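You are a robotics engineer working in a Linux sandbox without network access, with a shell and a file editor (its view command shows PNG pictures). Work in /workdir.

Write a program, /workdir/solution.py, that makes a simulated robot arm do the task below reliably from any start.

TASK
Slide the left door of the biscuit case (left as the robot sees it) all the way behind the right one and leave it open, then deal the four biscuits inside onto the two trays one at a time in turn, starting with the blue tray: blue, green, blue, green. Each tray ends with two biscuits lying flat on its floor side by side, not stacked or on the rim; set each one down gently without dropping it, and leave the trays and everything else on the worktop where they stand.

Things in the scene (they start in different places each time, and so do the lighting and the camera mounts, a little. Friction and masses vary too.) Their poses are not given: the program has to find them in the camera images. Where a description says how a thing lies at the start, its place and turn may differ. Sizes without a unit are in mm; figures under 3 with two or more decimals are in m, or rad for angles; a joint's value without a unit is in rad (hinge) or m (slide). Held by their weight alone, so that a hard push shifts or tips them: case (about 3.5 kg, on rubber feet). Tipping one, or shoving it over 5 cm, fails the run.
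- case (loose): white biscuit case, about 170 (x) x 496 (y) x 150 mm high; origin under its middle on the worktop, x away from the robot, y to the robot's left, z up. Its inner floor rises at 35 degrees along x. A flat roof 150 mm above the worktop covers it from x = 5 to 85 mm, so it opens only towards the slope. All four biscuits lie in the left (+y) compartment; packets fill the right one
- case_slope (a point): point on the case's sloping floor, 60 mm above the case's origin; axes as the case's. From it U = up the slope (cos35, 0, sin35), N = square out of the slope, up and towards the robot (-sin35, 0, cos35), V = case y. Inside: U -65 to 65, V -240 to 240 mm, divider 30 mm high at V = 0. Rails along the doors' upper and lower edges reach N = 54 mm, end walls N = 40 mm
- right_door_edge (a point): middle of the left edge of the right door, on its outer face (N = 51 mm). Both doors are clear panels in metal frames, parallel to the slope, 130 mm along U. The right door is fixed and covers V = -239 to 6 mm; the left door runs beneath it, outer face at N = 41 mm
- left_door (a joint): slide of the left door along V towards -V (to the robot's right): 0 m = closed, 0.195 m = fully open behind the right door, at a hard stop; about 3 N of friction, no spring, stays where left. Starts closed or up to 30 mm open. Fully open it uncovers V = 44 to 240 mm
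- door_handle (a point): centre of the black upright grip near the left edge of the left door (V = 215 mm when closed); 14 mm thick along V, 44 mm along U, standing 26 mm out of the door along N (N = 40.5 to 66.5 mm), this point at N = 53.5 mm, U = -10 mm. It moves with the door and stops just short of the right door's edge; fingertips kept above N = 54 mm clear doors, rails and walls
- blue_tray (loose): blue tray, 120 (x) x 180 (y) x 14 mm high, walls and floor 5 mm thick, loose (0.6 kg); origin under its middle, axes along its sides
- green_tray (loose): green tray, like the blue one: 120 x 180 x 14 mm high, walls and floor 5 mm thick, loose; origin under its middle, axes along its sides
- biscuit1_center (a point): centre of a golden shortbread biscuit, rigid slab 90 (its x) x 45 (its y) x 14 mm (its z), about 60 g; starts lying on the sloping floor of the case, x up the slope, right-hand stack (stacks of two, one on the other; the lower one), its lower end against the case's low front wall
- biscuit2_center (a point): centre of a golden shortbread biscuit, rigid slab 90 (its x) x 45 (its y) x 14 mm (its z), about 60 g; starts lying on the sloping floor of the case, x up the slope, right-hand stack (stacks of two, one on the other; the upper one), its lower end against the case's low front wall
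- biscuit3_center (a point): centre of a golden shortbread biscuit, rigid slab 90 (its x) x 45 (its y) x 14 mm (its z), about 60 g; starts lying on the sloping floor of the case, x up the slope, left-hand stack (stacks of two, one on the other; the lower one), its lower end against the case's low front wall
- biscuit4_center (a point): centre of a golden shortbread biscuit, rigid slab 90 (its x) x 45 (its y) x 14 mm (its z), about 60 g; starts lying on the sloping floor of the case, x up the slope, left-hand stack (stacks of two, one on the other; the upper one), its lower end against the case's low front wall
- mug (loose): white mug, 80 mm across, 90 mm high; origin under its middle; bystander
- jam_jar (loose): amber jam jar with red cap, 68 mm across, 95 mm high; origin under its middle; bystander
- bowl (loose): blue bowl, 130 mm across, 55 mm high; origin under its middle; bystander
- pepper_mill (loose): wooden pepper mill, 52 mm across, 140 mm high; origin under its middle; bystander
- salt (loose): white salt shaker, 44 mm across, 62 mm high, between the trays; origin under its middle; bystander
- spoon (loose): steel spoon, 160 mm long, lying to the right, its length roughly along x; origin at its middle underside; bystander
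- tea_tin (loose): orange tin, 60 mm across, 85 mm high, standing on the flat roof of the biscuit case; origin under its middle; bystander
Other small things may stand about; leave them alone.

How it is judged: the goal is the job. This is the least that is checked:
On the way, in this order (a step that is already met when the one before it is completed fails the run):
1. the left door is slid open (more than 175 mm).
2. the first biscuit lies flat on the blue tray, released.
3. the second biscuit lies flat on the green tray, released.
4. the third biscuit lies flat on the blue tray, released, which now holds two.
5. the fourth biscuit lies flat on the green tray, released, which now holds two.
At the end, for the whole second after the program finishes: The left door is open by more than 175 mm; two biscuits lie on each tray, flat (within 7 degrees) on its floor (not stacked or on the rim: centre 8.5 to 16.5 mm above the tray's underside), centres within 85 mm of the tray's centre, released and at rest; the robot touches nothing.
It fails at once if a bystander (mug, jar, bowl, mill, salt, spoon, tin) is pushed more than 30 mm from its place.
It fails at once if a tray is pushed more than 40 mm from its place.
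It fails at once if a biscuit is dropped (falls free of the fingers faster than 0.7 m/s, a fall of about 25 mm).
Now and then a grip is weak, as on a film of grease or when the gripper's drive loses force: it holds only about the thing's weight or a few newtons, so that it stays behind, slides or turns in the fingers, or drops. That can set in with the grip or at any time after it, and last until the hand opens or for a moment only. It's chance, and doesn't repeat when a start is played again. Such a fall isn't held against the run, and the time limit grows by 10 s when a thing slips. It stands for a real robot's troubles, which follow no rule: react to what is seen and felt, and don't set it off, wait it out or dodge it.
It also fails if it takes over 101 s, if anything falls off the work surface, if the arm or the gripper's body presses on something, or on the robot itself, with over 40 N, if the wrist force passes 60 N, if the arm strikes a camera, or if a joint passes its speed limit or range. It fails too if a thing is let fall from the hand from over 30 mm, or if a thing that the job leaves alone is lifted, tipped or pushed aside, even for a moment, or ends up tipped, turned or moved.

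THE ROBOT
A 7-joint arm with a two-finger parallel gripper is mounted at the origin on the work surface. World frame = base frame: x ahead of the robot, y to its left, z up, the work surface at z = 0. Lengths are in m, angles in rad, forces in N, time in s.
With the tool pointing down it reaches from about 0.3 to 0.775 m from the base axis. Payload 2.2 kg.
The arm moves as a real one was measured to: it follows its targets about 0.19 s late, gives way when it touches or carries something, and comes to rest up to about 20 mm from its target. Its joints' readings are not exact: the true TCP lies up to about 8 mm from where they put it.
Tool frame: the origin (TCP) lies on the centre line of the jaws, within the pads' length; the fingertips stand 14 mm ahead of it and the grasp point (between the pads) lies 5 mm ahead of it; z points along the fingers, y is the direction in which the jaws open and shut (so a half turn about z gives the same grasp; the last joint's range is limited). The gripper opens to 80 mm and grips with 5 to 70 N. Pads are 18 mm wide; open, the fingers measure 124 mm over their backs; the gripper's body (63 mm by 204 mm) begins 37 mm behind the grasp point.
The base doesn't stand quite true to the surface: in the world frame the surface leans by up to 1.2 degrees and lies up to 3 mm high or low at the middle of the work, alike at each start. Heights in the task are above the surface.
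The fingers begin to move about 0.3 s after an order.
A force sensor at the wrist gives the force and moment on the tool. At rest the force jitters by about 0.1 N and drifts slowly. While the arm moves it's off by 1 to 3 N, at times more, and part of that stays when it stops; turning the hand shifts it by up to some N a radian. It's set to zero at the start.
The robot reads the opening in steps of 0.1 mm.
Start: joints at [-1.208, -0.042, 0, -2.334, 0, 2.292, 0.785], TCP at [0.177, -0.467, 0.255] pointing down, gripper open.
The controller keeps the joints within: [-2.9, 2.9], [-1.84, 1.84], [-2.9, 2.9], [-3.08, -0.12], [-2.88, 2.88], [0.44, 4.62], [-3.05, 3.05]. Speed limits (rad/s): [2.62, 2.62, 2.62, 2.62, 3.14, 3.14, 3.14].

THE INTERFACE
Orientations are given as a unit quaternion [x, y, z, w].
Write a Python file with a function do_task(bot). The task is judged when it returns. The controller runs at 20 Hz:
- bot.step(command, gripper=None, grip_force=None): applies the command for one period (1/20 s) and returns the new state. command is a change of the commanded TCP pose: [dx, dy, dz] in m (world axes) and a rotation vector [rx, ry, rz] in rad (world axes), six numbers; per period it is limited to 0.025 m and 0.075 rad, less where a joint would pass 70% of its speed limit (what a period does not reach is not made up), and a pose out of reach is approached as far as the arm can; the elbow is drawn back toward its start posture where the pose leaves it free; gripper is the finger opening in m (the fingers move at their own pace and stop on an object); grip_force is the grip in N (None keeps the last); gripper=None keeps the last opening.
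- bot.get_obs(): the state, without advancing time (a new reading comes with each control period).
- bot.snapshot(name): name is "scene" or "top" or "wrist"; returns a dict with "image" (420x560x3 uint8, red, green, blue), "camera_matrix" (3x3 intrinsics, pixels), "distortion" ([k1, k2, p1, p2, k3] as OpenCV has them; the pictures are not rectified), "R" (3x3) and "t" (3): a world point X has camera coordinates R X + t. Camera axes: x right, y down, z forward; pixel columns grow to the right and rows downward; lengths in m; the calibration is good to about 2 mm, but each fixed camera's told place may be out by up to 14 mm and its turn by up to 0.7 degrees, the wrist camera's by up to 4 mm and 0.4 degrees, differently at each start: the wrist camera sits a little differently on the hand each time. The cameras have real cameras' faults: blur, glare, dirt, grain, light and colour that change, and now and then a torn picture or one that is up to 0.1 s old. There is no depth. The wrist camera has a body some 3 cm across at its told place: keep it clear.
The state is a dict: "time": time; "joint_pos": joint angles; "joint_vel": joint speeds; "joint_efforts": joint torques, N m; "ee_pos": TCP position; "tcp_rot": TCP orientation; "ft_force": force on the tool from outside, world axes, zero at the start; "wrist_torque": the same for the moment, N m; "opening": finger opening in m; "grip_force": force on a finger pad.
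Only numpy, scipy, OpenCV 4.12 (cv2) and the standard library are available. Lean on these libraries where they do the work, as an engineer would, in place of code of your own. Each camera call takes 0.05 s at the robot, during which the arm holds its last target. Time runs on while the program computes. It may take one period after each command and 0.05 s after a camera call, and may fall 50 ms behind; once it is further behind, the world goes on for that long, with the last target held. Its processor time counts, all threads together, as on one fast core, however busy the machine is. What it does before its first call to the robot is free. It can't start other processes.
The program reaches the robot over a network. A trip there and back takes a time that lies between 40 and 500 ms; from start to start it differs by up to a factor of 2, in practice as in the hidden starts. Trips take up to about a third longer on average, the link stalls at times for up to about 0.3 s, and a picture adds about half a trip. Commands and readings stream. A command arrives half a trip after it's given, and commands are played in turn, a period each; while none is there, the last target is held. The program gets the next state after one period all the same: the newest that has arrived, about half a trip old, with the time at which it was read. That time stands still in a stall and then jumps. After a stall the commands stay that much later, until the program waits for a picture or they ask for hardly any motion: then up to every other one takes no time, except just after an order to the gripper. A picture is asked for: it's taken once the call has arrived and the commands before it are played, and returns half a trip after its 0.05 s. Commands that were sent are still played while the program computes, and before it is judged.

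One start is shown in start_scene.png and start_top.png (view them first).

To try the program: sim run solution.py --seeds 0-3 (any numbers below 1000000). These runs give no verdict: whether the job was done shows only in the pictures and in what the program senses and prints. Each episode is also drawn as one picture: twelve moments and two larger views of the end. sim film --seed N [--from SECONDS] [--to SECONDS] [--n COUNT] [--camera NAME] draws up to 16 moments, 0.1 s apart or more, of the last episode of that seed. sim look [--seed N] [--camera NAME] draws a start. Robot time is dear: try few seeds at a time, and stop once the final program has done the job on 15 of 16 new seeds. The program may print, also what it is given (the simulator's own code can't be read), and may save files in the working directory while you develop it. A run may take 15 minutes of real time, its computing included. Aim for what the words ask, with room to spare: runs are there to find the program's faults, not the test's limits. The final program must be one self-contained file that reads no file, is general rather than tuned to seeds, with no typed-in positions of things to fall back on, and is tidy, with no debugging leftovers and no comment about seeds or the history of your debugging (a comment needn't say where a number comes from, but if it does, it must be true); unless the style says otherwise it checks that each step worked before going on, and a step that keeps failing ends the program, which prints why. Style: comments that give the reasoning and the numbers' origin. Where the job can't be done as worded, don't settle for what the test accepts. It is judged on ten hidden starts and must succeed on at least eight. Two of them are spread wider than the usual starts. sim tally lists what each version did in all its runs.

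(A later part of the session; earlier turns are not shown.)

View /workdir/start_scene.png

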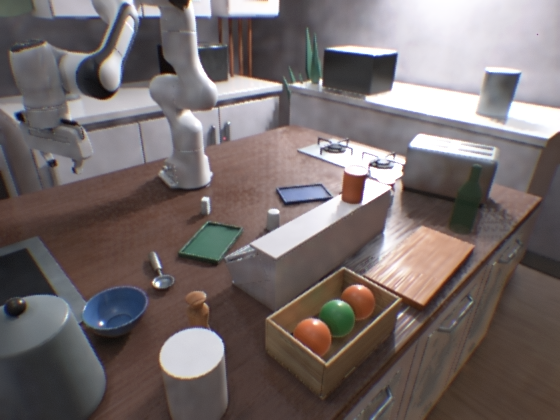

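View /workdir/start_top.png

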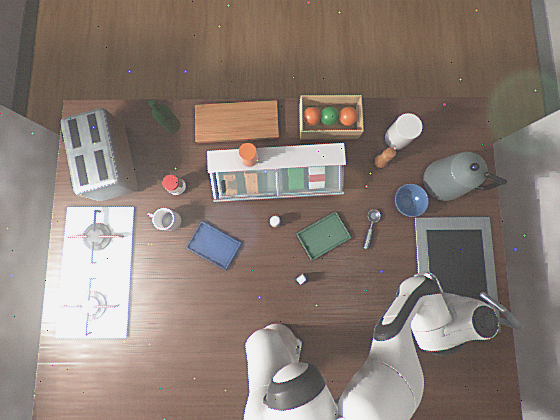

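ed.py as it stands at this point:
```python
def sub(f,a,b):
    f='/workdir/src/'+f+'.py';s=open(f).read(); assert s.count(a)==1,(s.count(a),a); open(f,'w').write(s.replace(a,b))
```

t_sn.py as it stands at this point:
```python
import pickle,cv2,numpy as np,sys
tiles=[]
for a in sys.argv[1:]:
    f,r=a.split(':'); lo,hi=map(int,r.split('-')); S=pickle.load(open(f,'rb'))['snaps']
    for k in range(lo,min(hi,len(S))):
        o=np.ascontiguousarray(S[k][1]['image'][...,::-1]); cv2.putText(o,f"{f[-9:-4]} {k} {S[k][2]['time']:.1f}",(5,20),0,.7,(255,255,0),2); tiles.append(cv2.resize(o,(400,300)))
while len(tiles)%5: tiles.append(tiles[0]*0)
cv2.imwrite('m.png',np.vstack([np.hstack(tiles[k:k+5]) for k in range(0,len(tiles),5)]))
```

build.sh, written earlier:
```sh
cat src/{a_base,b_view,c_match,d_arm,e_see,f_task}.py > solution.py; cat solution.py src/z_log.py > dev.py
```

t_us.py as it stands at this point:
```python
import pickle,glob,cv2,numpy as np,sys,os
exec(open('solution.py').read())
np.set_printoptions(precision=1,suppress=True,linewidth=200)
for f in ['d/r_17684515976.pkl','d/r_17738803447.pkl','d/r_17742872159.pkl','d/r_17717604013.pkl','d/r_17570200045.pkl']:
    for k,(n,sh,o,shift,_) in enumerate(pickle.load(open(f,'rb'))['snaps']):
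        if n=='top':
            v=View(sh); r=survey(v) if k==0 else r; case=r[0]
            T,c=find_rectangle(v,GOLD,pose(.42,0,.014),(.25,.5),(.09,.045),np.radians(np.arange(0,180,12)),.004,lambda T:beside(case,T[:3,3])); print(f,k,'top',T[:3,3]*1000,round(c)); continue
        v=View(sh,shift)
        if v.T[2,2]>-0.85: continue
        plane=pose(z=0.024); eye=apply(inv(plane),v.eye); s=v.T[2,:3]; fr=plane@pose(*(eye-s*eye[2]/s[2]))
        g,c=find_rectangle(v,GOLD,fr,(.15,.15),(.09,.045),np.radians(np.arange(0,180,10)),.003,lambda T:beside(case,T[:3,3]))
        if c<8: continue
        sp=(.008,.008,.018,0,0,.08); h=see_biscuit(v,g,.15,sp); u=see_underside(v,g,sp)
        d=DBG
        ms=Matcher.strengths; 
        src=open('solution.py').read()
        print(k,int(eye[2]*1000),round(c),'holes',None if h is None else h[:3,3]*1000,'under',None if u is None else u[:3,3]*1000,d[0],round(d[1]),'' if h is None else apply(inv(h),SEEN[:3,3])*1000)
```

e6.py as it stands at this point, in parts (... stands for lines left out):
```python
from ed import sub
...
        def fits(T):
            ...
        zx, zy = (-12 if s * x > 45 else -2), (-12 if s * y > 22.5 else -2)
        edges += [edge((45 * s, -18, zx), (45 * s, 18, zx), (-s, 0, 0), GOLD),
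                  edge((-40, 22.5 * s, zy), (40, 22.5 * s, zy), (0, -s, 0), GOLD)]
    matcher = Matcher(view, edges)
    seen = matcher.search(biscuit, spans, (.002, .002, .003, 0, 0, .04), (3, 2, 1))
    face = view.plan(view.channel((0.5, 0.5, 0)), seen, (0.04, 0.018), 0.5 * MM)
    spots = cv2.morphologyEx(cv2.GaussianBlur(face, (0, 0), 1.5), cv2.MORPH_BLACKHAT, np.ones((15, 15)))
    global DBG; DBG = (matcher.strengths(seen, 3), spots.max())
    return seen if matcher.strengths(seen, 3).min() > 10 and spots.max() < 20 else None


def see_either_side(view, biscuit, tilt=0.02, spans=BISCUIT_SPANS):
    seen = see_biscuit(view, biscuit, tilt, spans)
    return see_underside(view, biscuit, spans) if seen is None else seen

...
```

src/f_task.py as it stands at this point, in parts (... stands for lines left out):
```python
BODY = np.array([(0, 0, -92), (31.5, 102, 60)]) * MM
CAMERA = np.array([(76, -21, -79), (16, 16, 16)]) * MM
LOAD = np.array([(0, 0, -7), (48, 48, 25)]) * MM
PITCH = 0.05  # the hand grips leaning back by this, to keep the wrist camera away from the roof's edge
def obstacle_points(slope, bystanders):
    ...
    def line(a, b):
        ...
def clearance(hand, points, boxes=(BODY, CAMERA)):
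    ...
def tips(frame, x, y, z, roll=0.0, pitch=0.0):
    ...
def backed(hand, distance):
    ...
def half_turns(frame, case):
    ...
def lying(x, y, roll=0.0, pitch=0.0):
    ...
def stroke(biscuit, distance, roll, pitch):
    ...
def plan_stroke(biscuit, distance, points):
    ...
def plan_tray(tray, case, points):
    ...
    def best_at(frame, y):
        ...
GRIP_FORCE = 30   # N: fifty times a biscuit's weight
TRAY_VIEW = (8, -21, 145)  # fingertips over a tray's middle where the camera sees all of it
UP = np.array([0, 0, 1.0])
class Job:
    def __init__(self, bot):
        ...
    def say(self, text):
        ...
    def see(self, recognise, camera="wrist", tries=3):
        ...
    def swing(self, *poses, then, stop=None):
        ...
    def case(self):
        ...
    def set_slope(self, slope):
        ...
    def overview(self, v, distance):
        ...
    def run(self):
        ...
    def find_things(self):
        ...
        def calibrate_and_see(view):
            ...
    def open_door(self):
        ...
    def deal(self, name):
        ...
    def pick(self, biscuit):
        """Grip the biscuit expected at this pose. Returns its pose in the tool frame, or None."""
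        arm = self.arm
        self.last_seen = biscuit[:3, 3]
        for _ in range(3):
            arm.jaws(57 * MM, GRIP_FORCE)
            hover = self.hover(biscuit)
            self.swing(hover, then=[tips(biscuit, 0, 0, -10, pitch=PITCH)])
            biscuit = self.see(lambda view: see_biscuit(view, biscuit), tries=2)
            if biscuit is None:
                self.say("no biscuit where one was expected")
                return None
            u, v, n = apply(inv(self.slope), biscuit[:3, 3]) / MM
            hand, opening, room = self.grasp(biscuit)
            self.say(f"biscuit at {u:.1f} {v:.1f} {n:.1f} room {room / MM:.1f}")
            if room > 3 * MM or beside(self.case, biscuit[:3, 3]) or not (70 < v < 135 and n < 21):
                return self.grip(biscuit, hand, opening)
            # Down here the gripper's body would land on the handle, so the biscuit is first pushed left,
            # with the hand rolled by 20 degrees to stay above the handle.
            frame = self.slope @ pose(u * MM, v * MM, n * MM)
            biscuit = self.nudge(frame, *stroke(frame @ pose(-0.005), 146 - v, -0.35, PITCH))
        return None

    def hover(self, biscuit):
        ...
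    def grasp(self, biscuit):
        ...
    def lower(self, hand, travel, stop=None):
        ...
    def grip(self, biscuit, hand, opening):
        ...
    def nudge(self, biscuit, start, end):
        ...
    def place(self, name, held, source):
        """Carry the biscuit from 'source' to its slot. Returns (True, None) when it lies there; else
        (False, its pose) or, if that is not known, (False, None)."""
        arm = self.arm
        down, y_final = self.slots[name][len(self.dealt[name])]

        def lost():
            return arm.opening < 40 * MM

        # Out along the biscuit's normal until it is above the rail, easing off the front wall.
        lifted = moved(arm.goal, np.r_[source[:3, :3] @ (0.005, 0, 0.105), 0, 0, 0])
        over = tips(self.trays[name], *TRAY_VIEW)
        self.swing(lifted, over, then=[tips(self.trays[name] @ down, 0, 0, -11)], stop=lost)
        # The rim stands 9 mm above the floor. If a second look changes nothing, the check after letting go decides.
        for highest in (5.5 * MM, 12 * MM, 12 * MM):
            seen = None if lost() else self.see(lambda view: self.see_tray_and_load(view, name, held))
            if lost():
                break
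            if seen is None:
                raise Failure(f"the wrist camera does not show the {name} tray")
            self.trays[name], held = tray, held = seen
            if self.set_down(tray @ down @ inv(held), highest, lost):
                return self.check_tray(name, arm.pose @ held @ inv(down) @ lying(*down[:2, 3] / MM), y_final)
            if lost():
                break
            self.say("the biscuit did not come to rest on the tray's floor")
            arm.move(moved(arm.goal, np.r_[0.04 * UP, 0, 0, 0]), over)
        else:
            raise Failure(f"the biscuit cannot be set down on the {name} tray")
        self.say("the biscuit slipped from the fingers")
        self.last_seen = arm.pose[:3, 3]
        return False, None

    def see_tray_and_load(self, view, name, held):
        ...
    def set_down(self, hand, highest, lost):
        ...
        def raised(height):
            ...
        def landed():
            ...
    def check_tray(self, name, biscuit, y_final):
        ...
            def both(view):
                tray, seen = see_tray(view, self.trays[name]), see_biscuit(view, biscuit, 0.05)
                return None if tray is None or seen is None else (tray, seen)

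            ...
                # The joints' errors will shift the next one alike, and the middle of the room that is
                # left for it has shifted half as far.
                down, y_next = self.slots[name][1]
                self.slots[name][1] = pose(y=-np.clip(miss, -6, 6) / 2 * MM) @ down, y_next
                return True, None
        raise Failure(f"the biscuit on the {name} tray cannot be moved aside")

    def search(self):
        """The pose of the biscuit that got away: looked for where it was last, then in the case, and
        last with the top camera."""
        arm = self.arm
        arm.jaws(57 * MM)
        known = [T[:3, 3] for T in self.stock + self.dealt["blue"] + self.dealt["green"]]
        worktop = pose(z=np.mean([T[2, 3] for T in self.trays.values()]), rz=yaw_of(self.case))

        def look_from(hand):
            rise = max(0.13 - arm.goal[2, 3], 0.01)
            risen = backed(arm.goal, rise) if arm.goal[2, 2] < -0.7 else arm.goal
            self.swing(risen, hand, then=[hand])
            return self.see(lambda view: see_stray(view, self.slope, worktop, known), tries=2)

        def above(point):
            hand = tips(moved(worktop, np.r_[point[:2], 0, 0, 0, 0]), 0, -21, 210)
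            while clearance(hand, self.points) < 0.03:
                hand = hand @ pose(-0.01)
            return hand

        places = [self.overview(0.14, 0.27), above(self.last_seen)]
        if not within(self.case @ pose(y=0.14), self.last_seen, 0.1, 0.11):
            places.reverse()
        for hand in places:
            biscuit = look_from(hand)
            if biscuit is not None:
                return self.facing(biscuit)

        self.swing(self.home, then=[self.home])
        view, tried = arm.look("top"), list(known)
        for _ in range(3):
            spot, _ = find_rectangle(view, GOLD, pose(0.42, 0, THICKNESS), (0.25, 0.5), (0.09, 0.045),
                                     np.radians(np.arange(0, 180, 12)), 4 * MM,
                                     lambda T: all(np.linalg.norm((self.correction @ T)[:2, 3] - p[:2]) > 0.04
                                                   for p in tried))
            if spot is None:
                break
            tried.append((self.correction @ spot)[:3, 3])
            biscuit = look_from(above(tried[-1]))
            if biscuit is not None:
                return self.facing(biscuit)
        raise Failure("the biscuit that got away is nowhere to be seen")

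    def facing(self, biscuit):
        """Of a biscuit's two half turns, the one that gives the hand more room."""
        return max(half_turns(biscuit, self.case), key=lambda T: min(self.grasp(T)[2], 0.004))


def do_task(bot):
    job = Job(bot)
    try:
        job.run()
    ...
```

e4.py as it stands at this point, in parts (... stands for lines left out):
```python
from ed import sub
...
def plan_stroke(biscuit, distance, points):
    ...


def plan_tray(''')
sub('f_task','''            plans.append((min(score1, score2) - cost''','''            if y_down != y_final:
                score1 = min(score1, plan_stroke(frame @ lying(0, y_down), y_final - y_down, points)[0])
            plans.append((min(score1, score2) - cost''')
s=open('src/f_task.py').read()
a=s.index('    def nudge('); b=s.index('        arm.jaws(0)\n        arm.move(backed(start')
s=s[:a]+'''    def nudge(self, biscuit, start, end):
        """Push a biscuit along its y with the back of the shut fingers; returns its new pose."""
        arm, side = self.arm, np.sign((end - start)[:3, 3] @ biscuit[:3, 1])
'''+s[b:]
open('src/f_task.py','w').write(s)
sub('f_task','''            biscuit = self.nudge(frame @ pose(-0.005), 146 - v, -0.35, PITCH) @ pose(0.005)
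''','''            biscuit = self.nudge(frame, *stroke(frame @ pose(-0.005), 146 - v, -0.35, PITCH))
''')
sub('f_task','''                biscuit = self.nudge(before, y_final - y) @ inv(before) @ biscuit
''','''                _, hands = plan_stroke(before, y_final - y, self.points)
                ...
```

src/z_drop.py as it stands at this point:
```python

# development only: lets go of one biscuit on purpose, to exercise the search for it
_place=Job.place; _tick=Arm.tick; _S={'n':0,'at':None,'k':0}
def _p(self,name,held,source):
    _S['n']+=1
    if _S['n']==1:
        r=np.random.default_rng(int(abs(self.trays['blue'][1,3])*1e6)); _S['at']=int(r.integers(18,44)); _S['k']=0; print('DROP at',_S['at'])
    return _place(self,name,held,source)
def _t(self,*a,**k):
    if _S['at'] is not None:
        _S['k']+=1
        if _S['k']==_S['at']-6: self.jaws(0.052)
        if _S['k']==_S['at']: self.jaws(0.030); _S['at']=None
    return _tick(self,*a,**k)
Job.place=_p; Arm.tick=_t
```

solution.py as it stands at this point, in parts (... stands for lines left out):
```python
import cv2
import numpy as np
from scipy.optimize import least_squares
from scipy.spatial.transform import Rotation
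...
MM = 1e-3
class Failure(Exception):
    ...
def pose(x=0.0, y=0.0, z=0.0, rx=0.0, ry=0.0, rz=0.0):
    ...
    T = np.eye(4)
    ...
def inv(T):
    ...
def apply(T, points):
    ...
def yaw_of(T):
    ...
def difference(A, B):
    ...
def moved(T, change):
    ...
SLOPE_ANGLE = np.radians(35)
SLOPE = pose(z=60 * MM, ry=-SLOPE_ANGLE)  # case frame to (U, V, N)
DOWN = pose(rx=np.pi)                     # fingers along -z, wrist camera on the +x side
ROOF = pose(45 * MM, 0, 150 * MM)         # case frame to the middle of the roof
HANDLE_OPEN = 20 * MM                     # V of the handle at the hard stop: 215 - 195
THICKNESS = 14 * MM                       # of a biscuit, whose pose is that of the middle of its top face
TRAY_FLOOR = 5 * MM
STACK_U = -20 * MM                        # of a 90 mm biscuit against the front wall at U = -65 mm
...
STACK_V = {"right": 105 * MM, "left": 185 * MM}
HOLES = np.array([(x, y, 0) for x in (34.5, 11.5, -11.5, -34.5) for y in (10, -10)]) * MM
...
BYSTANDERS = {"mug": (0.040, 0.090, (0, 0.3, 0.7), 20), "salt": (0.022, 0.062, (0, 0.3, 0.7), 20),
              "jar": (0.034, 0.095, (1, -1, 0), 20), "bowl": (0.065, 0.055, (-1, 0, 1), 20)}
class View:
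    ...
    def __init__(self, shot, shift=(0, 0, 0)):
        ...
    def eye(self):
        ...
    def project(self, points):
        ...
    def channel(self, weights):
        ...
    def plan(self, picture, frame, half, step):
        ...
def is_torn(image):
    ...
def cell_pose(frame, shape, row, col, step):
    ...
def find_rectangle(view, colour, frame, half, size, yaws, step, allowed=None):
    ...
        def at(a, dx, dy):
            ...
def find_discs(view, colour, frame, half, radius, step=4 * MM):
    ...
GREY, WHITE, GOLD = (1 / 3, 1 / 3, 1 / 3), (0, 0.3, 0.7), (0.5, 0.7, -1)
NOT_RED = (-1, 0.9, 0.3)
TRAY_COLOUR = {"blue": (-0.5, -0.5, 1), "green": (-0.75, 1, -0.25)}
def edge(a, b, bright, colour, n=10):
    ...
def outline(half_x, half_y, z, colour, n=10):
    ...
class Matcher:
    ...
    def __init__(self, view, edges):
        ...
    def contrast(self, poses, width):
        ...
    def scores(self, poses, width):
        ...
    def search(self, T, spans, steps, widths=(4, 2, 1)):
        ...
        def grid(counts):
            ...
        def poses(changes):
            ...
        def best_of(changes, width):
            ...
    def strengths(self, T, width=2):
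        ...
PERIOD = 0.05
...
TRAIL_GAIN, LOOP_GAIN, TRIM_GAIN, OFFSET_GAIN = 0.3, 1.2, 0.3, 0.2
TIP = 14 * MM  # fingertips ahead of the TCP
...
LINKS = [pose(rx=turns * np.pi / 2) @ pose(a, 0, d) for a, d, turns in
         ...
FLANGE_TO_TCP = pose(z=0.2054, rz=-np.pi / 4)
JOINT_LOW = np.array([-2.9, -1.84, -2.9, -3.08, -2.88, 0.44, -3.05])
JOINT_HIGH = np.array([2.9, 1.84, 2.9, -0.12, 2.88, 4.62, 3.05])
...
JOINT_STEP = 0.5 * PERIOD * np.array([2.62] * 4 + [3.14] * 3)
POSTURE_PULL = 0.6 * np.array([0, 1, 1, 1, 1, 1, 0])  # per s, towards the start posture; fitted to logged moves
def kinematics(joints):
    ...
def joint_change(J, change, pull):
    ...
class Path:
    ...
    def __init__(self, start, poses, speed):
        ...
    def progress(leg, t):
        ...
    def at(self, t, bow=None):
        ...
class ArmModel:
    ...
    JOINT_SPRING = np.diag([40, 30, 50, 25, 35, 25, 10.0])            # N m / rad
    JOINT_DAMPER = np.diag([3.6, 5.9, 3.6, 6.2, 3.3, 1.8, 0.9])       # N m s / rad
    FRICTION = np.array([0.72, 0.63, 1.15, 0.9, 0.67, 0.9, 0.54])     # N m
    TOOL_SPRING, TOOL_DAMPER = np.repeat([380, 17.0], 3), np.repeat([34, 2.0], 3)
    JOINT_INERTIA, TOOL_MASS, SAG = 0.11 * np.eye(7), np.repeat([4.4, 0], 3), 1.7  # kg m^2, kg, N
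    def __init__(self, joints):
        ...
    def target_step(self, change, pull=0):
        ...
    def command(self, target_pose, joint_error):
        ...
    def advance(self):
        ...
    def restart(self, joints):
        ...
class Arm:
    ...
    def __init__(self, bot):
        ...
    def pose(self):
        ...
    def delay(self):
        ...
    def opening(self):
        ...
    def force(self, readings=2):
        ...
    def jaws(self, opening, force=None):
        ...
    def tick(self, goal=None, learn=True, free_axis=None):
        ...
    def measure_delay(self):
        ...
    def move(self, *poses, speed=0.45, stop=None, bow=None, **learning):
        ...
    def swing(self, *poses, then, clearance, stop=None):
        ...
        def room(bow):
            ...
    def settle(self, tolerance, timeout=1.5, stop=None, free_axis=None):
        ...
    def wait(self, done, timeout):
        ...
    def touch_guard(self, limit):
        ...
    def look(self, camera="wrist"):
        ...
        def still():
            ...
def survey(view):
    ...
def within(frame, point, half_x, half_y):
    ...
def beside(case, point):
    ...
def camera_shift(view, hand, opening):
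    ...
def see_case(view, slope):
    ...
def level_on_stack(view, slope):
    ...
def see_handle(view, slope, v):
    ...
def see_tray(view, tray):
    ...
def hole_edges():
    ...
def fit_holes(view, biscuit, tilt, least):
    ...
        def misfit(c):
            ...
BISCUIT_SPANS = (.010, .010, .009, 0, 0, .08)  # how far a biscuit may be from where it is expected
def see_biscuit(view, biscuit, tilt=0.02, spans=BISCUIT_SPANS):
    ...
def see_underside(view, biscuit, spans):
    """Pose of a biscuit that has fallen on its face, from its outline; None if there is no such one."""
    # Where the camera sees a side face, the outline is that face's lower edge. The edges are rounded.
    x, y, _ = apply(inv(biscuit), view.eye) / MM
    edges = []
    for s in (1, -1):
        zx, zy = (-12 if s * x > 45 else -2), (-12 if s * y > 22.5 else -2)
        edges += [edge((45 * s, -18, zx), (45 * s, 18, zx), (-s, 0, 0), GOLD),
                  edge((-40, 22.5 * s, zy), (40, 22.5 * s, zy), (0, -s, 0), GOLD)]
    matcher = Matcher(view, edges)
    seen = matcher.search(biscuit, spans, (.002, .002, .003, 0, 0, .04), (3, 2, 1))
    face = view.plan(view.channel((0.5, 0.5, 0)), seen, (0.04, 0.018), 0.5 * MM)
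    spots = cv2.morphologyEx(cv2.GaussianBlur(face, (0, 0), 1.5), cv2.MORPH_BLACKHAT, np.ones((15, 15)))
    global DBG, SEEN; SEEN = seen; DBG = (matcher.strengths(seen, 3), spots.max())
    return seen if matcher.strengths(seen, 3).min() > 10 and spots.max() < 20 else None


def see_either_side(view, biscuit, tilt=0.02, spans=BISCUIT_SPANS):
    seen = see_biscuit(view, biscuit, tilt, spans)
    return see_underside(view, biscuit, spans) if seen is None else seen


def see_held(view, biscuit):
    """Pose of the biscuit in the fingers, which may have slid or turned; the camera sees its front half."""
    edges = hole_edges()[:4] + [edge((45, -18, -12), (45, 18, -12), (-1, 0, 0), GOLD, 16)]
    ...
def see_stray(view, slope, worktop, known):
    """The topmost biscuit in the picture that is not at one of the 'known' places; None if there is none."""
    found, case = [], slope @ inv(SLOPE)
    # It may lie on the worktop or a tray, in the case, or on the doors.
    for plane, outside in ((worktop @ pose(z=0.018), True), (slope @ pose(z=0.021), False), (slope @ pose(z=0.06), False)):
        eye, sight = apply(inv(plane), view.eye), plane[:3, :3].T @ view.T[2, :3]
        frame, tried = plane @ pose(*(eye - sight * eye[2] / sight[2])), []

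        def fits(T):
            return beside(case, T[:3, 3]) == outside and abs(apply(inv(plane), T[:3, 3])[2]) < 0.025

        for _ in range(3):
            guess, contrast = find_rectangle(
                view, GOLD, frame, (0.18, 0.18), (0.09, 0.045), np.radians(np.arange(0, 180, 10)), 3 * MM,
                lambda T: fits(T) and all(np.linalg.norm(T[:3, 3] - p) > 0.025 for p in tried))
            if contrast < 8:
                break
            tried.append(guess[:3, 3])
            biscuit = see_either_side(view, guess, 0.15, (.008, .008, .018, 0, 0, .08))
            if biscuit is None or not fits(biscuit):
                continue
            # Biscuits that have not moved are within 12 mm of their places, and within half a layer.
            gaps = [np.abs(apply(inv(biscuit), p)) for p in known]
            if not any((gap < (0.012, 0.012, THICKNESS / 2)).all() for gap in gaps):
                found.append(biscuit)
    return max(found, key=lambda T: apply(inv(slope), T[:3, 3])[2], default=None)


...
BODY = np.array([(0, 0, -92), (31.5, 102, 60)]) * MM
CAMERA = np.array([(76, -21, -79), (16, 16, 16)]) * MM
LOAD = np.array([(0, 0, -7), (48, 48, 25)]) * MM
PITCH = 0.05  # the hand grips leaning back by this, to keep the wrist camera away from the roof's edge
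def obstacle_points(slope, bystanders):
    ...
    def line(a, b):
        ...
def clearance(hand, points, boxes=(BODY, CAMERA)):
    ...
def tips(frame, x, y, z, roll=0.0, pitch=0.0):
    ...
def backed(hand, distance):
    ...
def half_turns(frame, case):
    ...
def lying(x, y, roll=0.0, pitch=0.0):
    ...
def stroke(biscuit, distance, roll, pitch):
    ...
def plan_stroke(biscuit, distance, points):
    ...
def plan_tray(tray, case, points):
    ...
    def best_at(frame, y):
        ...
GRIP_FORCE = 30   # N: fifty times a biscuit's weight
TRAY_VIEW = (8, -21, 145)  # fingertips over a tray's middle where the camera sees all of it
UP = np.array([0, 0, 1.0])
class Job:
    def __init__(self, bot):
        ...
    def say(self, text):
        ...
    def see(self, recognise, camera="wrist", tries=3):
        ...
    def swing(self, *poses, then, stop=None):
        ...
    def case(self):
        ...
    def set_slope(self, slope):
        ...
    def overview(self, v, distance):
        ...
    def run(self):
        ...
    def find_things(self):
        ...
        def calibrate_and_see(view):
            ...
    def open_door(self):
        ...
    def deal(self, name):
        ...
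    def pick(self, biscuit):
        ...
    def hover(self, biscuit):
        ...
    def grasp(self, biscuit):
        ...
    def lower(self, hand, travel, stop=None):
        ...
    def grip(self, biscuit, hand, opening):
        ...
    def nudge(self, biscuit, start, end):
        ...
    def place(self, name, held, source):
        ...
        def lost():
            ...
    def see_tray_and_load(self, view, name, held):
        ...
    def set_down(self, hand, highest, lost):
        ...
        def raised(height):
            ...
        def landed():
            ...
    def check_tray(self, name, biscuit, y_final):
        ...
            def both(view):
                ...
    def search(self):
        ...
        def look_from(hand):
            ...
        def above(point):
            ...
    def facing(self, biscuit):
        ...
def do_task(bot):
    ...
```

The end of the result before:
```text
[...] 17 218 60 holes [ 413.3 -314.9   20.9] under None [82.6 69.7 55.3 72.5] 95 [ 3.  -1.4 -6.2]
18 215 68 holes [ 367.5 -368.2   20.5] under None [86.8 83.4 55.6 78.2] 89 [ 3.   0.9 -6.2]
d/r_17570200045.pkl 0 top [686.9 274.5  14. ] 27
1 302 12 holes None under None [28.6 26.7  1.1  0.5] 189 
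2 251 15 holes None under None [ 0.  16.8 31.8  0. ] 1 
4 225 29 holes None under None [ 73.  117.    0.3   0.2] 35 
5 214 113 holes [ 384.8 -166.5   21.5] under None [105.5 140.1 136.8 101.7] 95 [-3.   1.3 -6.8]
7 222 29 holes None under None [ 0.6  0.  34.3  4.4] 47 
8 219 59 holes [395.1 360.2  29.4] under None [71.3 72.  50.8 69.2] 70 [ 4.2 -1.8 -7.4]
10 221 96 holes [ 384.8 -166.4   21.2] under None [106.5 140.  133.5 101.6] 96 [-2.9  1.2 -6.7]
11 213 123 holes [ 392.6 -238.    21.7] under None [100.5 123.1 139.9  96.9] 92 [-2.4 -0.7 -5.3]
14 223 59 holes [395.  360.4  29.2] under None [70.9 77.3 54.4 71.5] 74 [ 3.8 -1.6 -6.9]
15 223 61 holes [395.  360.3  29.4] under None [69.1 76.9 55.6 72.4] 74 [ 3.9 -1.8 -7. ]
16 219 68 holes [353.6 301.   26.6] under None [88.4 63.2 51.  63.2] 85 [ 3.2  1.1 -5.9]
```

```bash
cd /workdir && cat > t_us2.py <<'E'
import pickle,glob,cv2,numpy as np,sys,os
exec(open('solution.py').read())
np.set_printoptions(precision=1,suppress=True,linewidth=200)
S=[]
for f in ['d/r_17738803447.pkl','d/r_17742872159.pkl','d/r_17717604013.pkl','d/r_17570200045.pkl','d/r_17570788666.pkl','d/r_17582189233.pkl']:
    for k,(n,sh,o,shift,_) in enumerate(pickle.load(open(f,'rb'))['snaps']):
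        if n=='top': continue
        v=View(sh,shift)
        if v.T[2,2]>-0.85: continue
        plane=pose(z=0.024); eye=apply(inv(plane),v.eye); s=v.T[2,:3]; fr=plane@pose(*(eye-s*eye[2]/s[2]))
        g,c=find_rectangle(v,GOLD,fr,(.15,.15),(.09,.045),np.radians(np.arange(0,180,10)),.003)
        if c<50: continue
        h=see_biscuit(v,g,.15,(.008,.008,.018,0,0,.08))
        if h is not None: S.append((v,g,h))
print(len(S))
for hx,hy,zt,zb in [(45,22.5,-2,-12),(45,22.5,-2,-9),(44,21.5,-2,-12),(44,22,-2,-9),(44,22,-2,-7),(43.5,22,-2,-9),(44,21.5,-3,-8),(44,22,-4,-10)]:
    E=[]
    for v,g,h in S:
        x,y,_=apply(inv(g),v.eye)/MM; edges=[]
        for s in (1,-1):
            zx,zy=(zb if s*x>45 else zt),(zb if s*y>22.5 else zt)
            edges+=[edge((hx*s,-18,zx),(hx*s,18,zx),(-s,0,0),GOLD),edge((-40,hy*s,zy),(40,hy*s,zy),(0,-s,0),GOLD)]
        T=Matcher(v,edges).search(g,(.008,.008,.018,0,0,.08),(.002,.002,.003,0,0,.04),(3,2,1))
        e=apply(inv(h),T[:3,3])*1000; e[:2]*=np.sign([x,y]); E.append(e)
    print(hx,hy,zt,zb,np.mean(E,0),np.std(E,0))
E
python3 t_us2.py
```

```text
47
45 22.5 -2 -12 [-1.2 -1.  -8.1] [2.8 0.8 7.2]
45 22.5 -2 -9 [-0.7 -0.8 -7.1] [2.6 0.8 7.3]
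44 21.5 -2 -12 [ 0.6 -0.5 -2.8] [1.8 1.2 7.9]
44 22 -2 -9 [ 0.8 -0.2 -2.4] [1.7 1.  7.6]
44 22 -2 -7 [ 1.2 -0.1 -1.8] [1.7 1.  7.9]
43.5 22 -2 -9 [ 0.9 -0.  -1.2] [1.8 1.  7.6]
44 21.5 -3 -8 [ 1.4 -0.1 -0.3] [1.5 1.3 8.4]
44 22 -4 -10 [ 0.9 -0.1 -0.3] [1.5 1.1 8.1]
```

```bash
cd /workdir && cat > e7.py <<'E'
from ed import sub
sub('e_see','''    # Where the camera sees a side face, the outline is that face's lower edge. The edges are rounded.
''','''    # Where the camera sees a side face, the outline is that face's lower edge. The edges are rounded:
    # these sizes make the outline agree with the holes on biscuits that show both.
''')
sub('e_see','''(-12 if s * x > 45 else -2), (-12 if s * y > 22.5 else -2)
        edges += [edge((45 * s, -18, zx), (45 * s, 18, zx), (-s, 0, 0), GOLD),
                  edge((-40, 22.5 * s, zy), (40, 22.5 * s, zy), (0, -s, 0), GOLD)]''','''(-10 if s * x > 45 else -4), (-10 if s * y > 22.5 else -4)
        edges += [edge((44 * s, -18, zx), (44 * s, 18, zx), (-s, 0, 0), GOLD),
                  edge((-40, 22 * s, zy), (40, 22 * s, zy), (0, -s, 0), GOLD)]''')
sub('e_see','''    global DBG; DBG = (matcher.strengths(seen, 3), spots.max())
    return seen if matcher.strengths(seen, 3).min() > 10 and spots.max() < 20 else None''','''    # Holes show as spots 70 or more grey levels deep; the underside has none.
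    return seen if matcher.strengths(seen, 3).min() > 10 and spots.max() < 15 else None''')
sub('e_see','''    for plane, outside in ((worktop @ pose(z=0.018), True), (slope @ pose(z=0.021), False), (slope @ pose(z=0.06), False)):
''','''    planes = worktop @ pose(z=0.018), slope @ pose(z=0.021), slope @ pose(z=0.06)
    for plane, outside in zip(planes, (True, False, False)):
''')
sub('f_task','see_biscuit(view, biscuit), tries=2)','see_either_side(view, biscuit), tries=2)')
sub('f_task','see_biscuit(view, biscuit, 0.05)','see_either_side(view, biscuit, 0.05)')
sub('f_task','''        self.last_seen = arm.pose[:3, 3]
''','''        # It flies on for the 0.2 s of its fall, as far as the hand went in the last four periods.
        self.last_seen = 2 * arm.pose[:3, 3] - arm.readings[-5][:3, 3]
''')
s=open('src/f_task.py').read()
a=s.index('    def search('); b=s.index('    def facing(')
s=s[:a]+'''    def search(self):
        """The pose of the biscuit that got away."""
        arm = self.arm
        arm.jaws(57 * MM)
        known = [T[:3, 3] for T in self.stock + self.dealt["blue"] + self.dealt["green"]]
        worktop = pose(z=np.mean([T[2, 3] for T in self.trays.values()]), rz=yaw_of(self.case))
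        for _ in range(2):
            for hand in self.lookouts(known):
                if hand is None:
                    continue
                self.swing(backed(arm.goal, max(0.13 - arm.goal[2, 3], 0.01)), hand, then=[hand])
                biscuit = see_stray(arm.look(), self.slope, worktop, known)
                if biscuit is not None:
                    return self.facing(biscuit)
        raise Failure("the biscuit that got away is nowhere to be seen")

    def lookouts(self, known):
        """Hand poses from which to look for a lost biscuit, the likeliest first; None where there is none."""
        def above(point):
            # The camera sees what lies 50 mm behind the fingers. They stay 15 mm higher than the tin,
            # in front of the roof, and within the arm's reach.
            x, y, _ = apply(inv(self.case), point)
            hand = tips(self.case, min(x / MM + 50, -70), y / MM - 21, 250)
            hand[:2, 3] *= max(0.34 / np.linalg.norm(hand[:2, 3]), 1)
            return hand

        def possible(T):
            point = (self.correction @ T)[:3, 3]
            return (beside(self.case, point) and apply(inv(self.case), point)[0] < 0
                    and all(np.linalg.norm(point[:2] - p[:2]) > 0.03 for p in known))

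        def spotted():
            # From above a biscuit has a contrast of about 70; other things stay under 30.
            spot, contrast = find_rectangle(self.arm.look("top"), GOLD, pose(0.42, 0, THICKNESS), (0.25, 0.5),
                                            (0.09, 0.045), np.radians(np.arange(0, 180, 12)), 4 * MM, possible)
            return above((self.correction @ spot)[:3, 3]) if contrast > 30 else None

        first, second = self.overview(0.14, 0.27), above(self.last_seen)
        if not within(self.case @ pose(y=0.14), self.last_seen, 0.1, 0.11):
            first, second = second, first
        yield first
        yield spotted()
        yield second
        self.swing(self.home, then=[self.home])  # out of the top camera's way
        yield spotted()

'''+s[b:]
open('src/f_task.py','w').write(s)
E
python3 e7.py; sed -i 's/for hx,hy,zt,zb in .*/for hx,hy,zt,zb in [(44,22,-4,-10)]:/; s/np.std(E,0))/np.std(E,0)); print(np.sort(np.array(E)[:,2]))/' t_us2.py; bash build.sh; python3 t_us2.py; sed -i 's/integers(18,44)/integers(8,40)/' src/z_drop.py;  cat dev.py src/z_drop.py > drop.py; sim run drop.py --seeds 200,203,204,205 | grep -v "  tray\|  held"
```

```text
47
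44 22 -4 -10 [ 0.9 -0.1 -0.3] [1.5 1.1 8.1]
[-21.7 -21.3 -21.1 -20.9 -20.7 -20.6  -3.1  -0.8   0.4   0.7   0.8   0.9   0.9   1.1   1.2   1.4   1.5   1.8   2.    2.1   2.4   2.5   2.5   2.5   2.5   2.5   2.6   2.7   2.7   2.8   3.    3.    3.3
   4.    4.1   4.2   4.2   4.2   4.5   4.8   5.    5.2   5.3   5.3   5.7   5.7   5.9]
seed 200: ran (43.99 s, 4.55 s of it while the program computed)
  peaks (forces smoothed over 0.04 s; joint_speed as a share of its limit): {'wrist_N': 11.49, 'joint_speed': 0.58}
  printed:
      3.9 s    shift [-0.  -2.1  0.8] corr [11.9 13.  13.2 -7.9 -0.1 11.3] {'blue': [(array([ 0., 36., 19.,  0.,  0.,  0.]), 36), (array([  0., -36.,  19.,   0.,   0.,   0.]), -36)], 'green': [(array([ 0., 36., 19.,  0.,  0.,  0.]), 36), (array([  0., -36.,  19.,   0.,   0.,   0.]), -36)]}
     10.9 s  the door is open: handle at V = 21 mm
     12.0 s  biscuit at -20.4 100.7 27.1 room 3.4
     14.2 s    lowered [-0.4 -0.3 -1.1] [ 0.1  0.  -0.1] touched False
    DROP at 13
     16.1 s  the biscuit slipped from the fingers
     20.7 s  found at [583.3 195.5  78.8] [  0.1 -34.8   0.9]
     23.4 s  no biscuit where one was expected
     25.1 s  found at [583.4 195.7  78.4] [  0.1 -34.8   0.9]
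     27.2 s  no biscuit where one was expected
     28.9 s  found at [583.4 195.8  78.4] [  0.1 -34.8   0.8]
     31.6 s  no biscuit where one was expected
     33.4 s  found at [583.3 195.7  78.8] [  0.  -34.8   1. ]
     35.9 s  no biscuit where one was expected
     37.8 s  found at [583.4 195.7  78.4] [  0.  -34.8   1. ]
     40.4 s  no biscuit where one was expected
     42.2 s  found at [583.4 195.7  78.6] [  0.1 -34.8   0.9]
     42.2 s  stopped: six tries did not bring a biscuit to the blue tray
    saved d/r_17963228654.pkl delay [5, 3]
seed 203: ran (90.94 s, 2.41 s of it while the program computed)
  peaks (forces smoothed over 0.04 s; joint_speed as a share of its limit): {'wrist_N': 11.87, 'joint_speed': 0.48}
  printed:
      4.0 s    shift [ 1.1 -0.5  4.2] corr [  8.8 -17.1  11.5  -2.9   0.1   4.1] {'blue': [(array([  0., -10.,  19.,   0.,   0.,   0.]), 31), (array([  0., -37.,  19.,   0.,   0.,   0.]), -37)], 'green': [(array([ 0., 36., 19.,  0.,  0.,  0.]), 36), (array([  0., -36.,  19.,   0.,   0.,   0.]), -36)]}
     10.6 s  the door is open: handle at V = 20 mm
     11.8 s  biscuit at -20.1 104.2 28.1 room 4.7
     14.4 s    lowered [-0.1 -0.1 -1.3] [ 0.1 -0.  -0.1] touched False
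    DROP at 37
     17.8 s  the biscuit slipped from the fingers
     20.1 s  found at [306.5 306.1  26.8] [  2.1  -1.2 -52.6]
     22.2 s  biscuit at -317.4 214.9 167.3 room 53.3
     23.9 s    lowered [ 0.3  0.6 -0.9] [-0.1 -0.1  0.1] touched False
     28.9 s    down [-1.2 -1.3 -1.8  0.3 -0.9  1.4] True
     32.0 s    lowered [-0.3 -0.4 -0.8] [-0.2  0.1 -0. ] touched False
     35.3 s    lies [ 1.7 36.6 19.2 -0.5  9.5 -8.9]
     35.3 s  biscuit 1 lies on the blue tray
     37.6 s  biscuit at -20.5 179.4 28.8 room 7.9
     40.6 s    lowered [ 0.8 -0.3 -0.1] [-0.1  0.  -0. ] touched False
     48.3 s    down [-1.7  1.3 -0.2  0.7  0.9  0.3] True
     50.6 s    lies [ 4.1 36.  19.3 -7.5  3.9 -3.2]
     50.6 s  biscuit 2 lies on the green tray
     53.9 s  biscuit at -20.3 185.4 14.7 room 7.5
     57.3 s    lowered [ 0.4 -0.2 -1.2] [ 0.  -0.1  0. ] touched False
     64.2 s    down [-0.  -0.1 -1.2  0.7 -0.4 -0.3] True
     66.7 s    lies [  1.8 -32.7  18.9   4.7  10.6 -13.4]
     66.7 s  biscuit 3 lies on the blue tray
     69.2 s  biscuit at -21.4 104.3 14.1 room -4.5
     73.8 s    lowered [ 0.2 -1.3 -0.9] [ 0.1 -0.1  0.1] touched False
     77.6 s  biscuit at -19.8 152.9 14.9 room 8.1
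     79.4 s    lowered [-0.1 -0.7 -0.8] [ 0.  -0.   0.1] touched False
     86.8 s    down [-1.3  1.1 -0.7  0.7  1.4  0. ] True
     89.4 s    lies [  4.9 -35.4  19.4  -5.   -1.8  -8.5]
     89.4 s  biscuit 4 lies on the green tray
    saved d/r_18004005102.pkl delay [5, 4, 4, 7, 6, 4, 3]
seed 204: ran (93.29 s, 2.41 s of it while the program computed)
  peaks (forces smoothed over 0.04 s; joint_speed as a share of its limit): {'wrist_N': 15.1, 'joint_speed': 0.58}
  printed:
      4.3 s    shift [-0.1 -1.   0.6] corr [-1.8 13.  12.4 -8.8  3.1 13.3] {'blue': [(array([ 0., 10., 19.,  0.,  0.,  0.]), -31), (array([ 0., 37., 19.,  0.,  0.,  0.]), 37)], 'green': [(array([ 0., 36., 19.,  0.,  0.,  0.]), 36), (array([  0., -36.,  19.,   0.,   0.,   0.]), -36)]}
     11.1 s  the door is open: handle at V = 18 mm
     12.6 s  biscuit at -19.9 101.4 27.7 room 3.4
     14.6 s    lowered [ 0.  -0.1 -1.1] [ 0.2 -0.  -0.2] touched False
    DROP at 36
     17.7 s  the biscuit slipped from the fingers
     20.5 s  found at [431.9 200.1  31.2] [ 3.5 -6.4 53.4]
     23.3 s  biscuit at -159.3 74.5 65.3 room 4.2
     25.5 s    lowered [-0.1 -0.3 -1.2] [-0.  0.  0.] touched False
     31.0 s    down [-0.2  0.7 -1.1  1.3 -0.3  2.1] True
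     34.8 s    lowered [0.6 0.6 1.4] [-0. -0. -0.] touched False
     38.3 s    lies [  1.1 -37.7  18.5   3.1  -8.7   4.8]
     38.3 s  biscuit 1 lies on the blue tray
     41.3 s  biscuit at -18.4 177.9 29.1 room 11.8
     44.2 s    lowered [-0.7  0.4  0.8] [ 0.1  0.1 -0.1] touched False
     52.2 s    down [-0.4  0.2 -0.2  0.6  0.8  0.2] True
     55.0 s    lies [ 2.4 34.9 18.9 -5.1  7.3 -3.7]
     55.0 s  biscuit 2 lies on the green tray
     58.4 s  biscuit at -18.0 178.1 15.0 room 9.5
     60.6 s    lowered [ 0.5 -0.4 -1. ] [-0.1 -0.2  0.2] touched False
     67.2 s    down [-1.4 -1.  -1.   1.7 -4.  -1.8] True
     69.7 s    lies [ -0.3  35.8  18.9   8.1 -15.3   5. ]
     69.7 s  biscuit 3 lies on the blue tray
     73.0 s  biscuit at -17.4 92.8 13.9 room -6.5
     75.7 s    lowered [-0.2  1.1 -0.2] [-0.2  0.1 -0.2] touched False
     79.4 s  biscuit at -16.0 150.1 14.6 room 7.0
     81.7 s    lowered [ 0.8 -0.6 -0.4] [ 0.4 -0.2 -0.2] touched False
     89.2 s    down [-0.2 -0.5 -1.6  0.8  1.8 -1.2] True
     91.7 s    lies [  0.4 -35.   18.8  -4.5   5.9   0. ]
     91.7 s  biscuit 4 lies on the green tray
    saved d/r_18010525411.pkl delay [5, 10, 9, 5, 5, 6, 5, 6, 5, 7]
seed 205: ran (89.51 s, 2.4 s of it while the program computed)
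  peaks (forces smoothed over 0.04 s; joint_speed as a share of its limit): {'wrist_N': 11.26, 'joint_speed': 0.53}
  printed:
      4.4 s    shift [-0.7 -3.4 -2.5] corr [ 2.7 -4.6 11.7 -7.2 -0.3 10.2] {'blue': [(array([ 0., 26., 19.,  0.,  0.,  0.]), 26), (array([  0., -41.,  19.,   0.,   0.,   0.]), -41)], 'green': [(array([ 0., 10., 19.,  0.,  0.,  0.]), -31), (array([ 0., 37., 19.,  0.,  0.,  0.]), 37)]}
     10.9 s  the door is open: handle at V = 21 mm
     12.2 s  biscuit at -20.1 106.1 27.9 room 5.5
     14.6 s    lowered [ 0.5  0.8 -0.9] [-0.1 -0.1 -0.1] touched False
    DROP at 31
     18.1 s  the biscuit slipped from the fingers
     20.1 s  found at [459.5 255.3  36. ] [  7.5  13.6 -45.7]
     22.4 s  biscuit at -141.2 291.9 57.3 room 4.3
     24.6 s    lowered [-0.2  0.7 -0.9] [-0.1  0.   0. ] touched False
     30.1 s    down [-0.3 -1.9 -1.  -4.3  1.1  2. ] True
     32.4 s    lies [ 1.2 28.7 19.1  1.   8.  -3.1]
     32.4 s  biscuit 1 lies on the blue tray
     35.1 s  biscuit at -20.1 184.4 28.9 room 10.2
     38.0 s    lowered [ 0.   0.7 -0.8] [-0.  -0.1 -0. ] touched False
     45.1 s    down [ 0.3 -0.2 -1.1 -1.   0.   1.9] True
     48.2 s    lowered [-0.9  0.8  0.1] [-0.1  0.1  0.6] touched False
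     51.7 s    lies [  2.4 -35.1  19.2  -1.7   1.9  35.6]
     51.7 s  biscuit 2 lies on the green tray
     54.7 s  biscuit at -18.6 187.4 15.0 room 8.3
     57.5 s    lowered [ 0.2 -0.2 -1.2] [ 0.  -0.2  0. ] touched False
     64.1 s    down [-0.9 -1.1 -1.5 -1.6 -0.2 -0.1] True
     66.9 s    lies [  2.4 -37.5  19.    3.   10.5   1.4]
     66.9 s  biscuit 3 lies on the blue tray
     69.2 s  biscuit at -20.4 100.6 13.8 room -5.0
     72.3 s    lowered [-0.2  0.3 -1.2] [ 0.  -0.1 -0.1] touched False
     75.9 s  biscuit at -20.0 147.0 14.1 room 5.5
     78.5 s    lowered [ 0.4 -0.7 -1.2] [ 0.1 -0.1  0. ] touched False
     85.6 s    down [-0.2  0.1  0.3  0.3  0.6  1.2] True
     88.0 s    lies [  0.1  35.6  18.9   0.8 -17.6   5.3]
     88.0 s  biscuit 4 lies on the green tray
    saved d/r_18005470456.pkl delay [5, 8, 6, 7, 2, 7, 4]
seed 200 drawn, picture: /workdir/pics/film_34_200.png
seed 203 drawn, picture: /workdir/pics/film_34_203.png
seed 204 drawn, picture: /workdir/pics/film_34_204.png
seed 205 drawn, picture: /workdir/pics/film_34_205.png
4 run
```

```bash
cd /workdir && python3 t_sn.py d/r_17963228654.pkl:3-13
```

View /workdir/m.png

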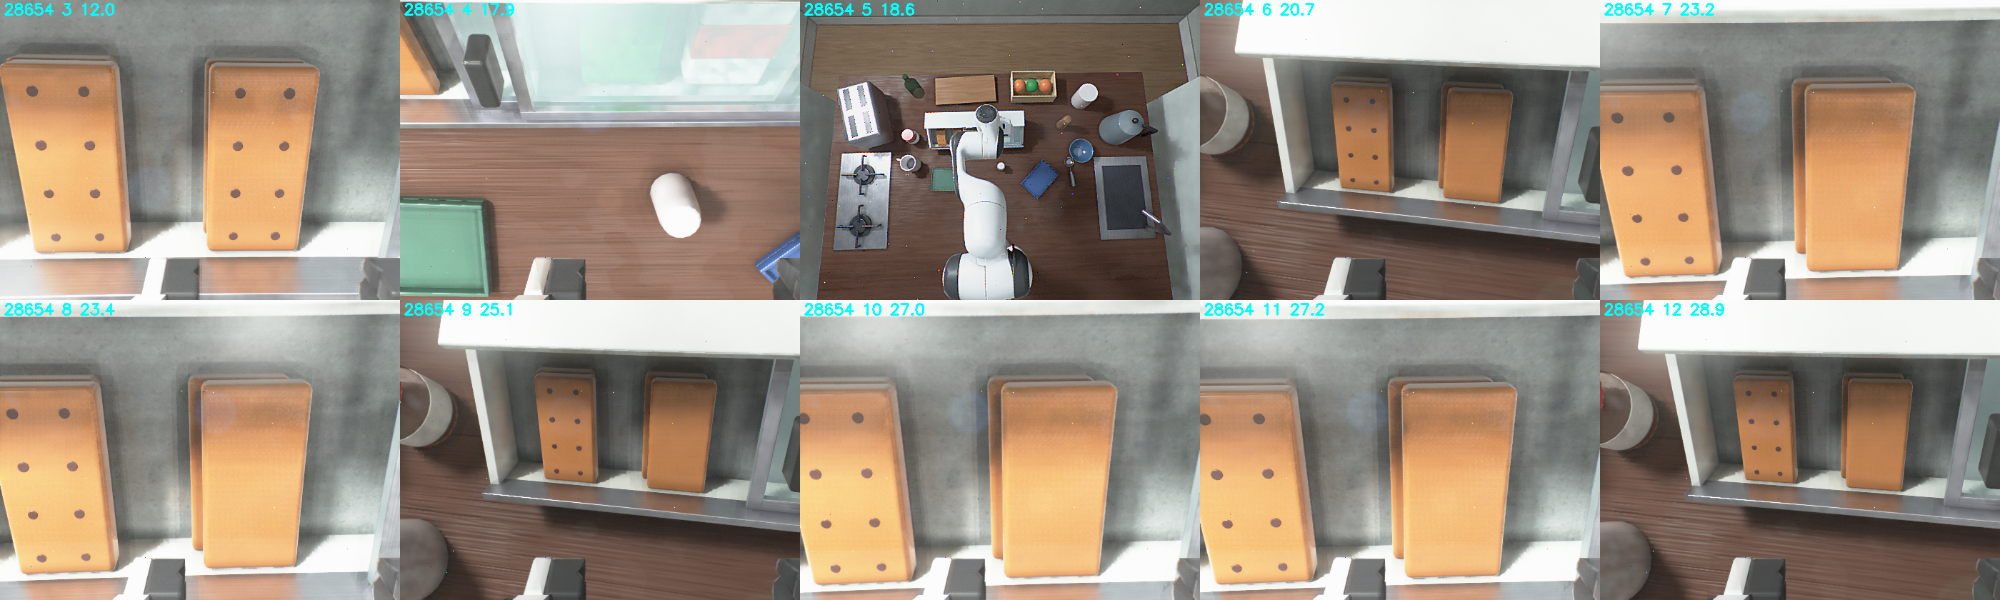

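```bash
cd /workdir && cat > e8.py <<'E'
from ed import sub
sub('e_see','''(-10 if s * x > 45 else -4), (-10 if s * y > 22.5 else -4)''','''(-9 if s * x > 45 else -2), (-9 if s * y > 22.5 else -2)''')
E
python3 e8.py; bash build.sh; cat > t_us3.py <<'E'
import pickle,glob,cv2,numpy as np,sys,os
exec(open('solution.py').read().replace("    # Holes show as","    print('   ',apply(inv(slope),seen[:3,3])*1000,matcher.strengths(seen,3),spots.max())\n    # Holes show as"))
np.set_printoptions(precision=1,suppress=True,linewidth=200)
S=pickle.load(open('d/r_17963228654.pkl','rb'))['snaps']
case=survey(View(S[0][1]))[0]; slope=case@SLOPE
slope=see_case(View(S[1][1],S[2][3]),slope); slope=level_on_stack(View(S[2][1],S[2][3]),slope)
known=[apply(slope,(-.02,v,n)) for v,n in((.185,.028),(.185,.014),(.105,.014))]
for k in (6,9):
    b=see_stray(View(S[k][1],S[k][3]),slope,pose(z=.005),known); print(k,None if b is None else apply(inv(slope),b[:3,3])*1000)
    print(see_either_side(View(S[k+1][1],S[k+1][3]),b) is not None)
E
python3 t_us3.py
```

```text
    [ 62.5  41.  -89.6] [0.1 0.1 0.  0. ] 0.90560913
    [  61.1  368.2 -113.8] [36.5  0.  -0.  11.5] 236.9309
    [-127.9  120.6   36.9] [24.9  0.   0.4  4.2] 14.766281
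    [-20.7  95.6  20.4] [15.8 25.9 34.5 52.6] 10.463806
    [-36.1  95.2  28.5] [22.4 55.5  6.3 23.9] 26.074547
    [-19.1  96.8  53.3] [ 1.9 30.1 22.6 49.4] 27.893463
    [-24.  197.2  51.2] [21.6 18.6 31.3  1.8] 69.05181
6 None
Traceback (most recent call last):
ValueError: not enough values to unpack (expected 2, got 0)

During handling of the above exception, another exception occurred:

Traceback (most recent call last):
  File "/workdir/t_us3.py", line 10, in <module>
    print(see_either_side(View(S[k+1][1],S[k+1][3]),b) is not None)
          ~~~~~~~~~~~~~~~^^^^^^^^^^^^^^^^^^^^^^^^^^^^^
  File "<string>", line 758, in see_either_side
  File "<string>", line 729, in see_biscuit
  File "<string>", line 226, in search
  File "<string>", line 25, in inv
numpy.linalg.LinAlgError: 0-dimensional array given. Array must be at least two-dimensional
```

```bash
cd /workdir && cat > e9.py <<'E'
from ed import sub
sub('e_see','''    seen = matcher.search(biscuit, spans, (.002, .002, .003, 0, 0, .04), (3, 2, 1))
''','''    # On the slope the outline may merge with that of a biscuit beneath, so the height is kept as given.
    z_step = 0.003 if biscuit[2, 2] > 0.9 else 0
    seen = matcher.search(biscuit, spans, (.002, .002, z_step, 0, 0, .04), (3, 2, 1))
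''')
sub('e_see','spots.max() < 15','spots.max() < 35')
sub('e_see','''    planes = worktop @ pose(z=0.018), slope @ pose(z=0.021), slope @ pose(z=0.06)
    for plane, outside in zip(planes, (True, False, False)):
''','''    for plane, place in ((worktop @ pose(z=0.018), "worktop"), (slope @ pose(z=0.021), "case"),
                         (slope @ pose(z=0.065), "doors")):
''')
sub('e_see','''            return beside(case, T[:3, 3]) == outside and abs(apply(inv(plane), T[:3, 3])[2]) < 0.025
''','''            _, v, height = apply(inv(plane), T[:3, 3])
            lies = "worktop" if beside(case, T[:3, 3]) else "case" if v > 0.06 else "doors"
            return lies == place and abs(height) < 0.03
''')
sub('e_see','''            biscuit = see_either_side(view, guess, 0.15, (.008, .008, .018, 0, 0, .08))
''','''            spans = (.008, .008, .018, 0, 0, .08)
            biscuit = see_biscuit(view, guess, 0.15, spans)
            if biscuit is None:
                if place == "case":  # it rests on the floor or on whatever is known to lie there
                    _, v, n = apply(inv(slope), guess[:3, 3])
                    beneath = [p[2] for p in apply(inv(slope), np.reshape(known, (-1, 3)))
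                               if abs(p[0]) < 0.065 and abs(p[1] - v) < 0.025]
                    guess = guess @ pose(z=max(beneath, default=0) + THICKNESS - n)
                biscuit = see_underside(view, guess, spans)
''')
sub('e_see','''def see_either_side(view, biscuit, tilt=0.02, spans=BISCUIT_SPANS):
    seen = see_biscuit(view, biscuit, tilt, spans)
    return see_underside(view, biscuit, spans) if seen is None else seen''','''def see_either_side(view, biscuit, tilt=0.02):
    seen = see_biscuit(view, biscuit, tilt)
    return see_underside(view, biscuit, BISCUIT_SPANS) if seen is None else seen''')
# a biscuit still in the case is looked for where the hand was, not where it was heading
sub('f_task','''        if not within(self.case @ pose(y=0.14), self.last_seen, 0.1, 0.11):''','''        if not within(self.case @ pose(y=0.12), self.last_seen, 0.12, 0.14):''')
E
python3 e9.py; bash build.sh; python3 t_us3.py; python3 - <<'E'
import pickle,numpy as np
np.set_printoptions(precision=1,suppress=True,linewidth=200)
L=pickle.load(open('/workdir/d/r_17963228654.pkl','rb'))['log']
for l in L:
    o=l[1]
    if 14.6<o['time']<16.3: print(round(o['time'],2),np.array(o['ee_pos'])*1000,round(o['opening']*1000),round(o['grip_force']),l[5])
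E
```

```text
    [ 62.5  41.  -89.6] [0.1 0.1 0.  0. ] 0.90560913
    [  61.1  368.2 -113.8] [36.5  0.  -0.  11.5] 236.9309
    [-127.9  120.6   36.9] [24.9  0.   0.4  4.2] 14.766281
    [-16.   94.9  28. ] [ 6.1 26.9 34.4 51.9] 10.816315
    [-36.4  95.2  28. ] [22.1 55.9  6.4 24.3] 26.346237
6 None
14.61 [576.7 202.1  84.1] 55 0 None
14.66 [576.7 202.2  84. ] 52 0 None
14.71 [576.6 202.2  84. ] 48 0 None
14.76 [576.6 202.2  84. ] 45 30 None
14.81 [576.6 202.2  84. ] 45 30 None
14.84 [576.6 202.2  84. ] 45 30 None
14.89 [576.6 202.2  84. ] 45 30 None
14.96 [576.6 202.2  84. ] 45 30 None
15.01 [576.7 202.2  84. ] 45 30 None
15.06 [576.7 202.2  84. ] 45 30 None
15.07 [576.7 202.2  84. ] 45 30 0.052
15.07 [576.7 202.2  84. ] 45 30 None
15.07 [576.7 202.2  84. ] 45 30 None
15.26 [575.5 201.7  97.4] 45 30 None
15.29 [573.9 201.4 104. ] 45 30 None
15.36 [568.9 202.9 116.3] 45 30 None
15.41 [564.2 204.8 123.1] 45 30 0.03
15.45 [560.1 205.7 128.3] 45 30 None
15.51 [554.2 206.  136.5] 45 30 None
15.56 [549.1 205.5 144.1] 45 30 None
15.61 [544.  204.2 151.5] 45 4 None
15.65 [540.2 201.8 157.2] 48 0 None
15.7 [536.3 196.8 162.8] 50 0 None
15.76 [533.1 188.  167.1] 52 0 None
15.8 [531.7 179.9 168.6] 52 0 None
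15.85 [530.6 168.1 169.4] 52 0 None
15.89 [530.1 156.8 169.6] 52 0 None
15.96 [529.4 136.3 169.9] 49 0 None
16.0 [528.4 122.3 170.1] 45 0 None
16.06 [525.8 101.7 170.2] 40 0 None
16.11 [522.3  83.5 170.4] 35 0 0.057
16.16 [518.1  65.  170.7] 32 0 None
16.21 [513.3  46.9 171.1] 31 0 None
16.26 [508.4  29.2 171.7] 30 0 None
Traceback (most recent call last):
ValueError: not enough values to unpack (expected 2, got 0)

During handling of the above exception, another exception occurred:

Traceback (most recent call last):
  File "/workdir/t_us3.py", line 10, in <module>
    print(see_either_side(View(S[k+1][1],S[k+1][3]),b) is not None)
          ~~~~~~~~~~~~~~~^^^^^^^^^^^^^^^^^^^^^^^^^^^^^
  File "<string>", line 760, in see_either_side
  File "<string>", line 729, in see_biscuit
  File "<string>", line 226, in search
  File "<string>", line 25, in inv
numpy.linalg.LinAlgError: 0-dimensional array given. Array must be at least two-dimensional
```

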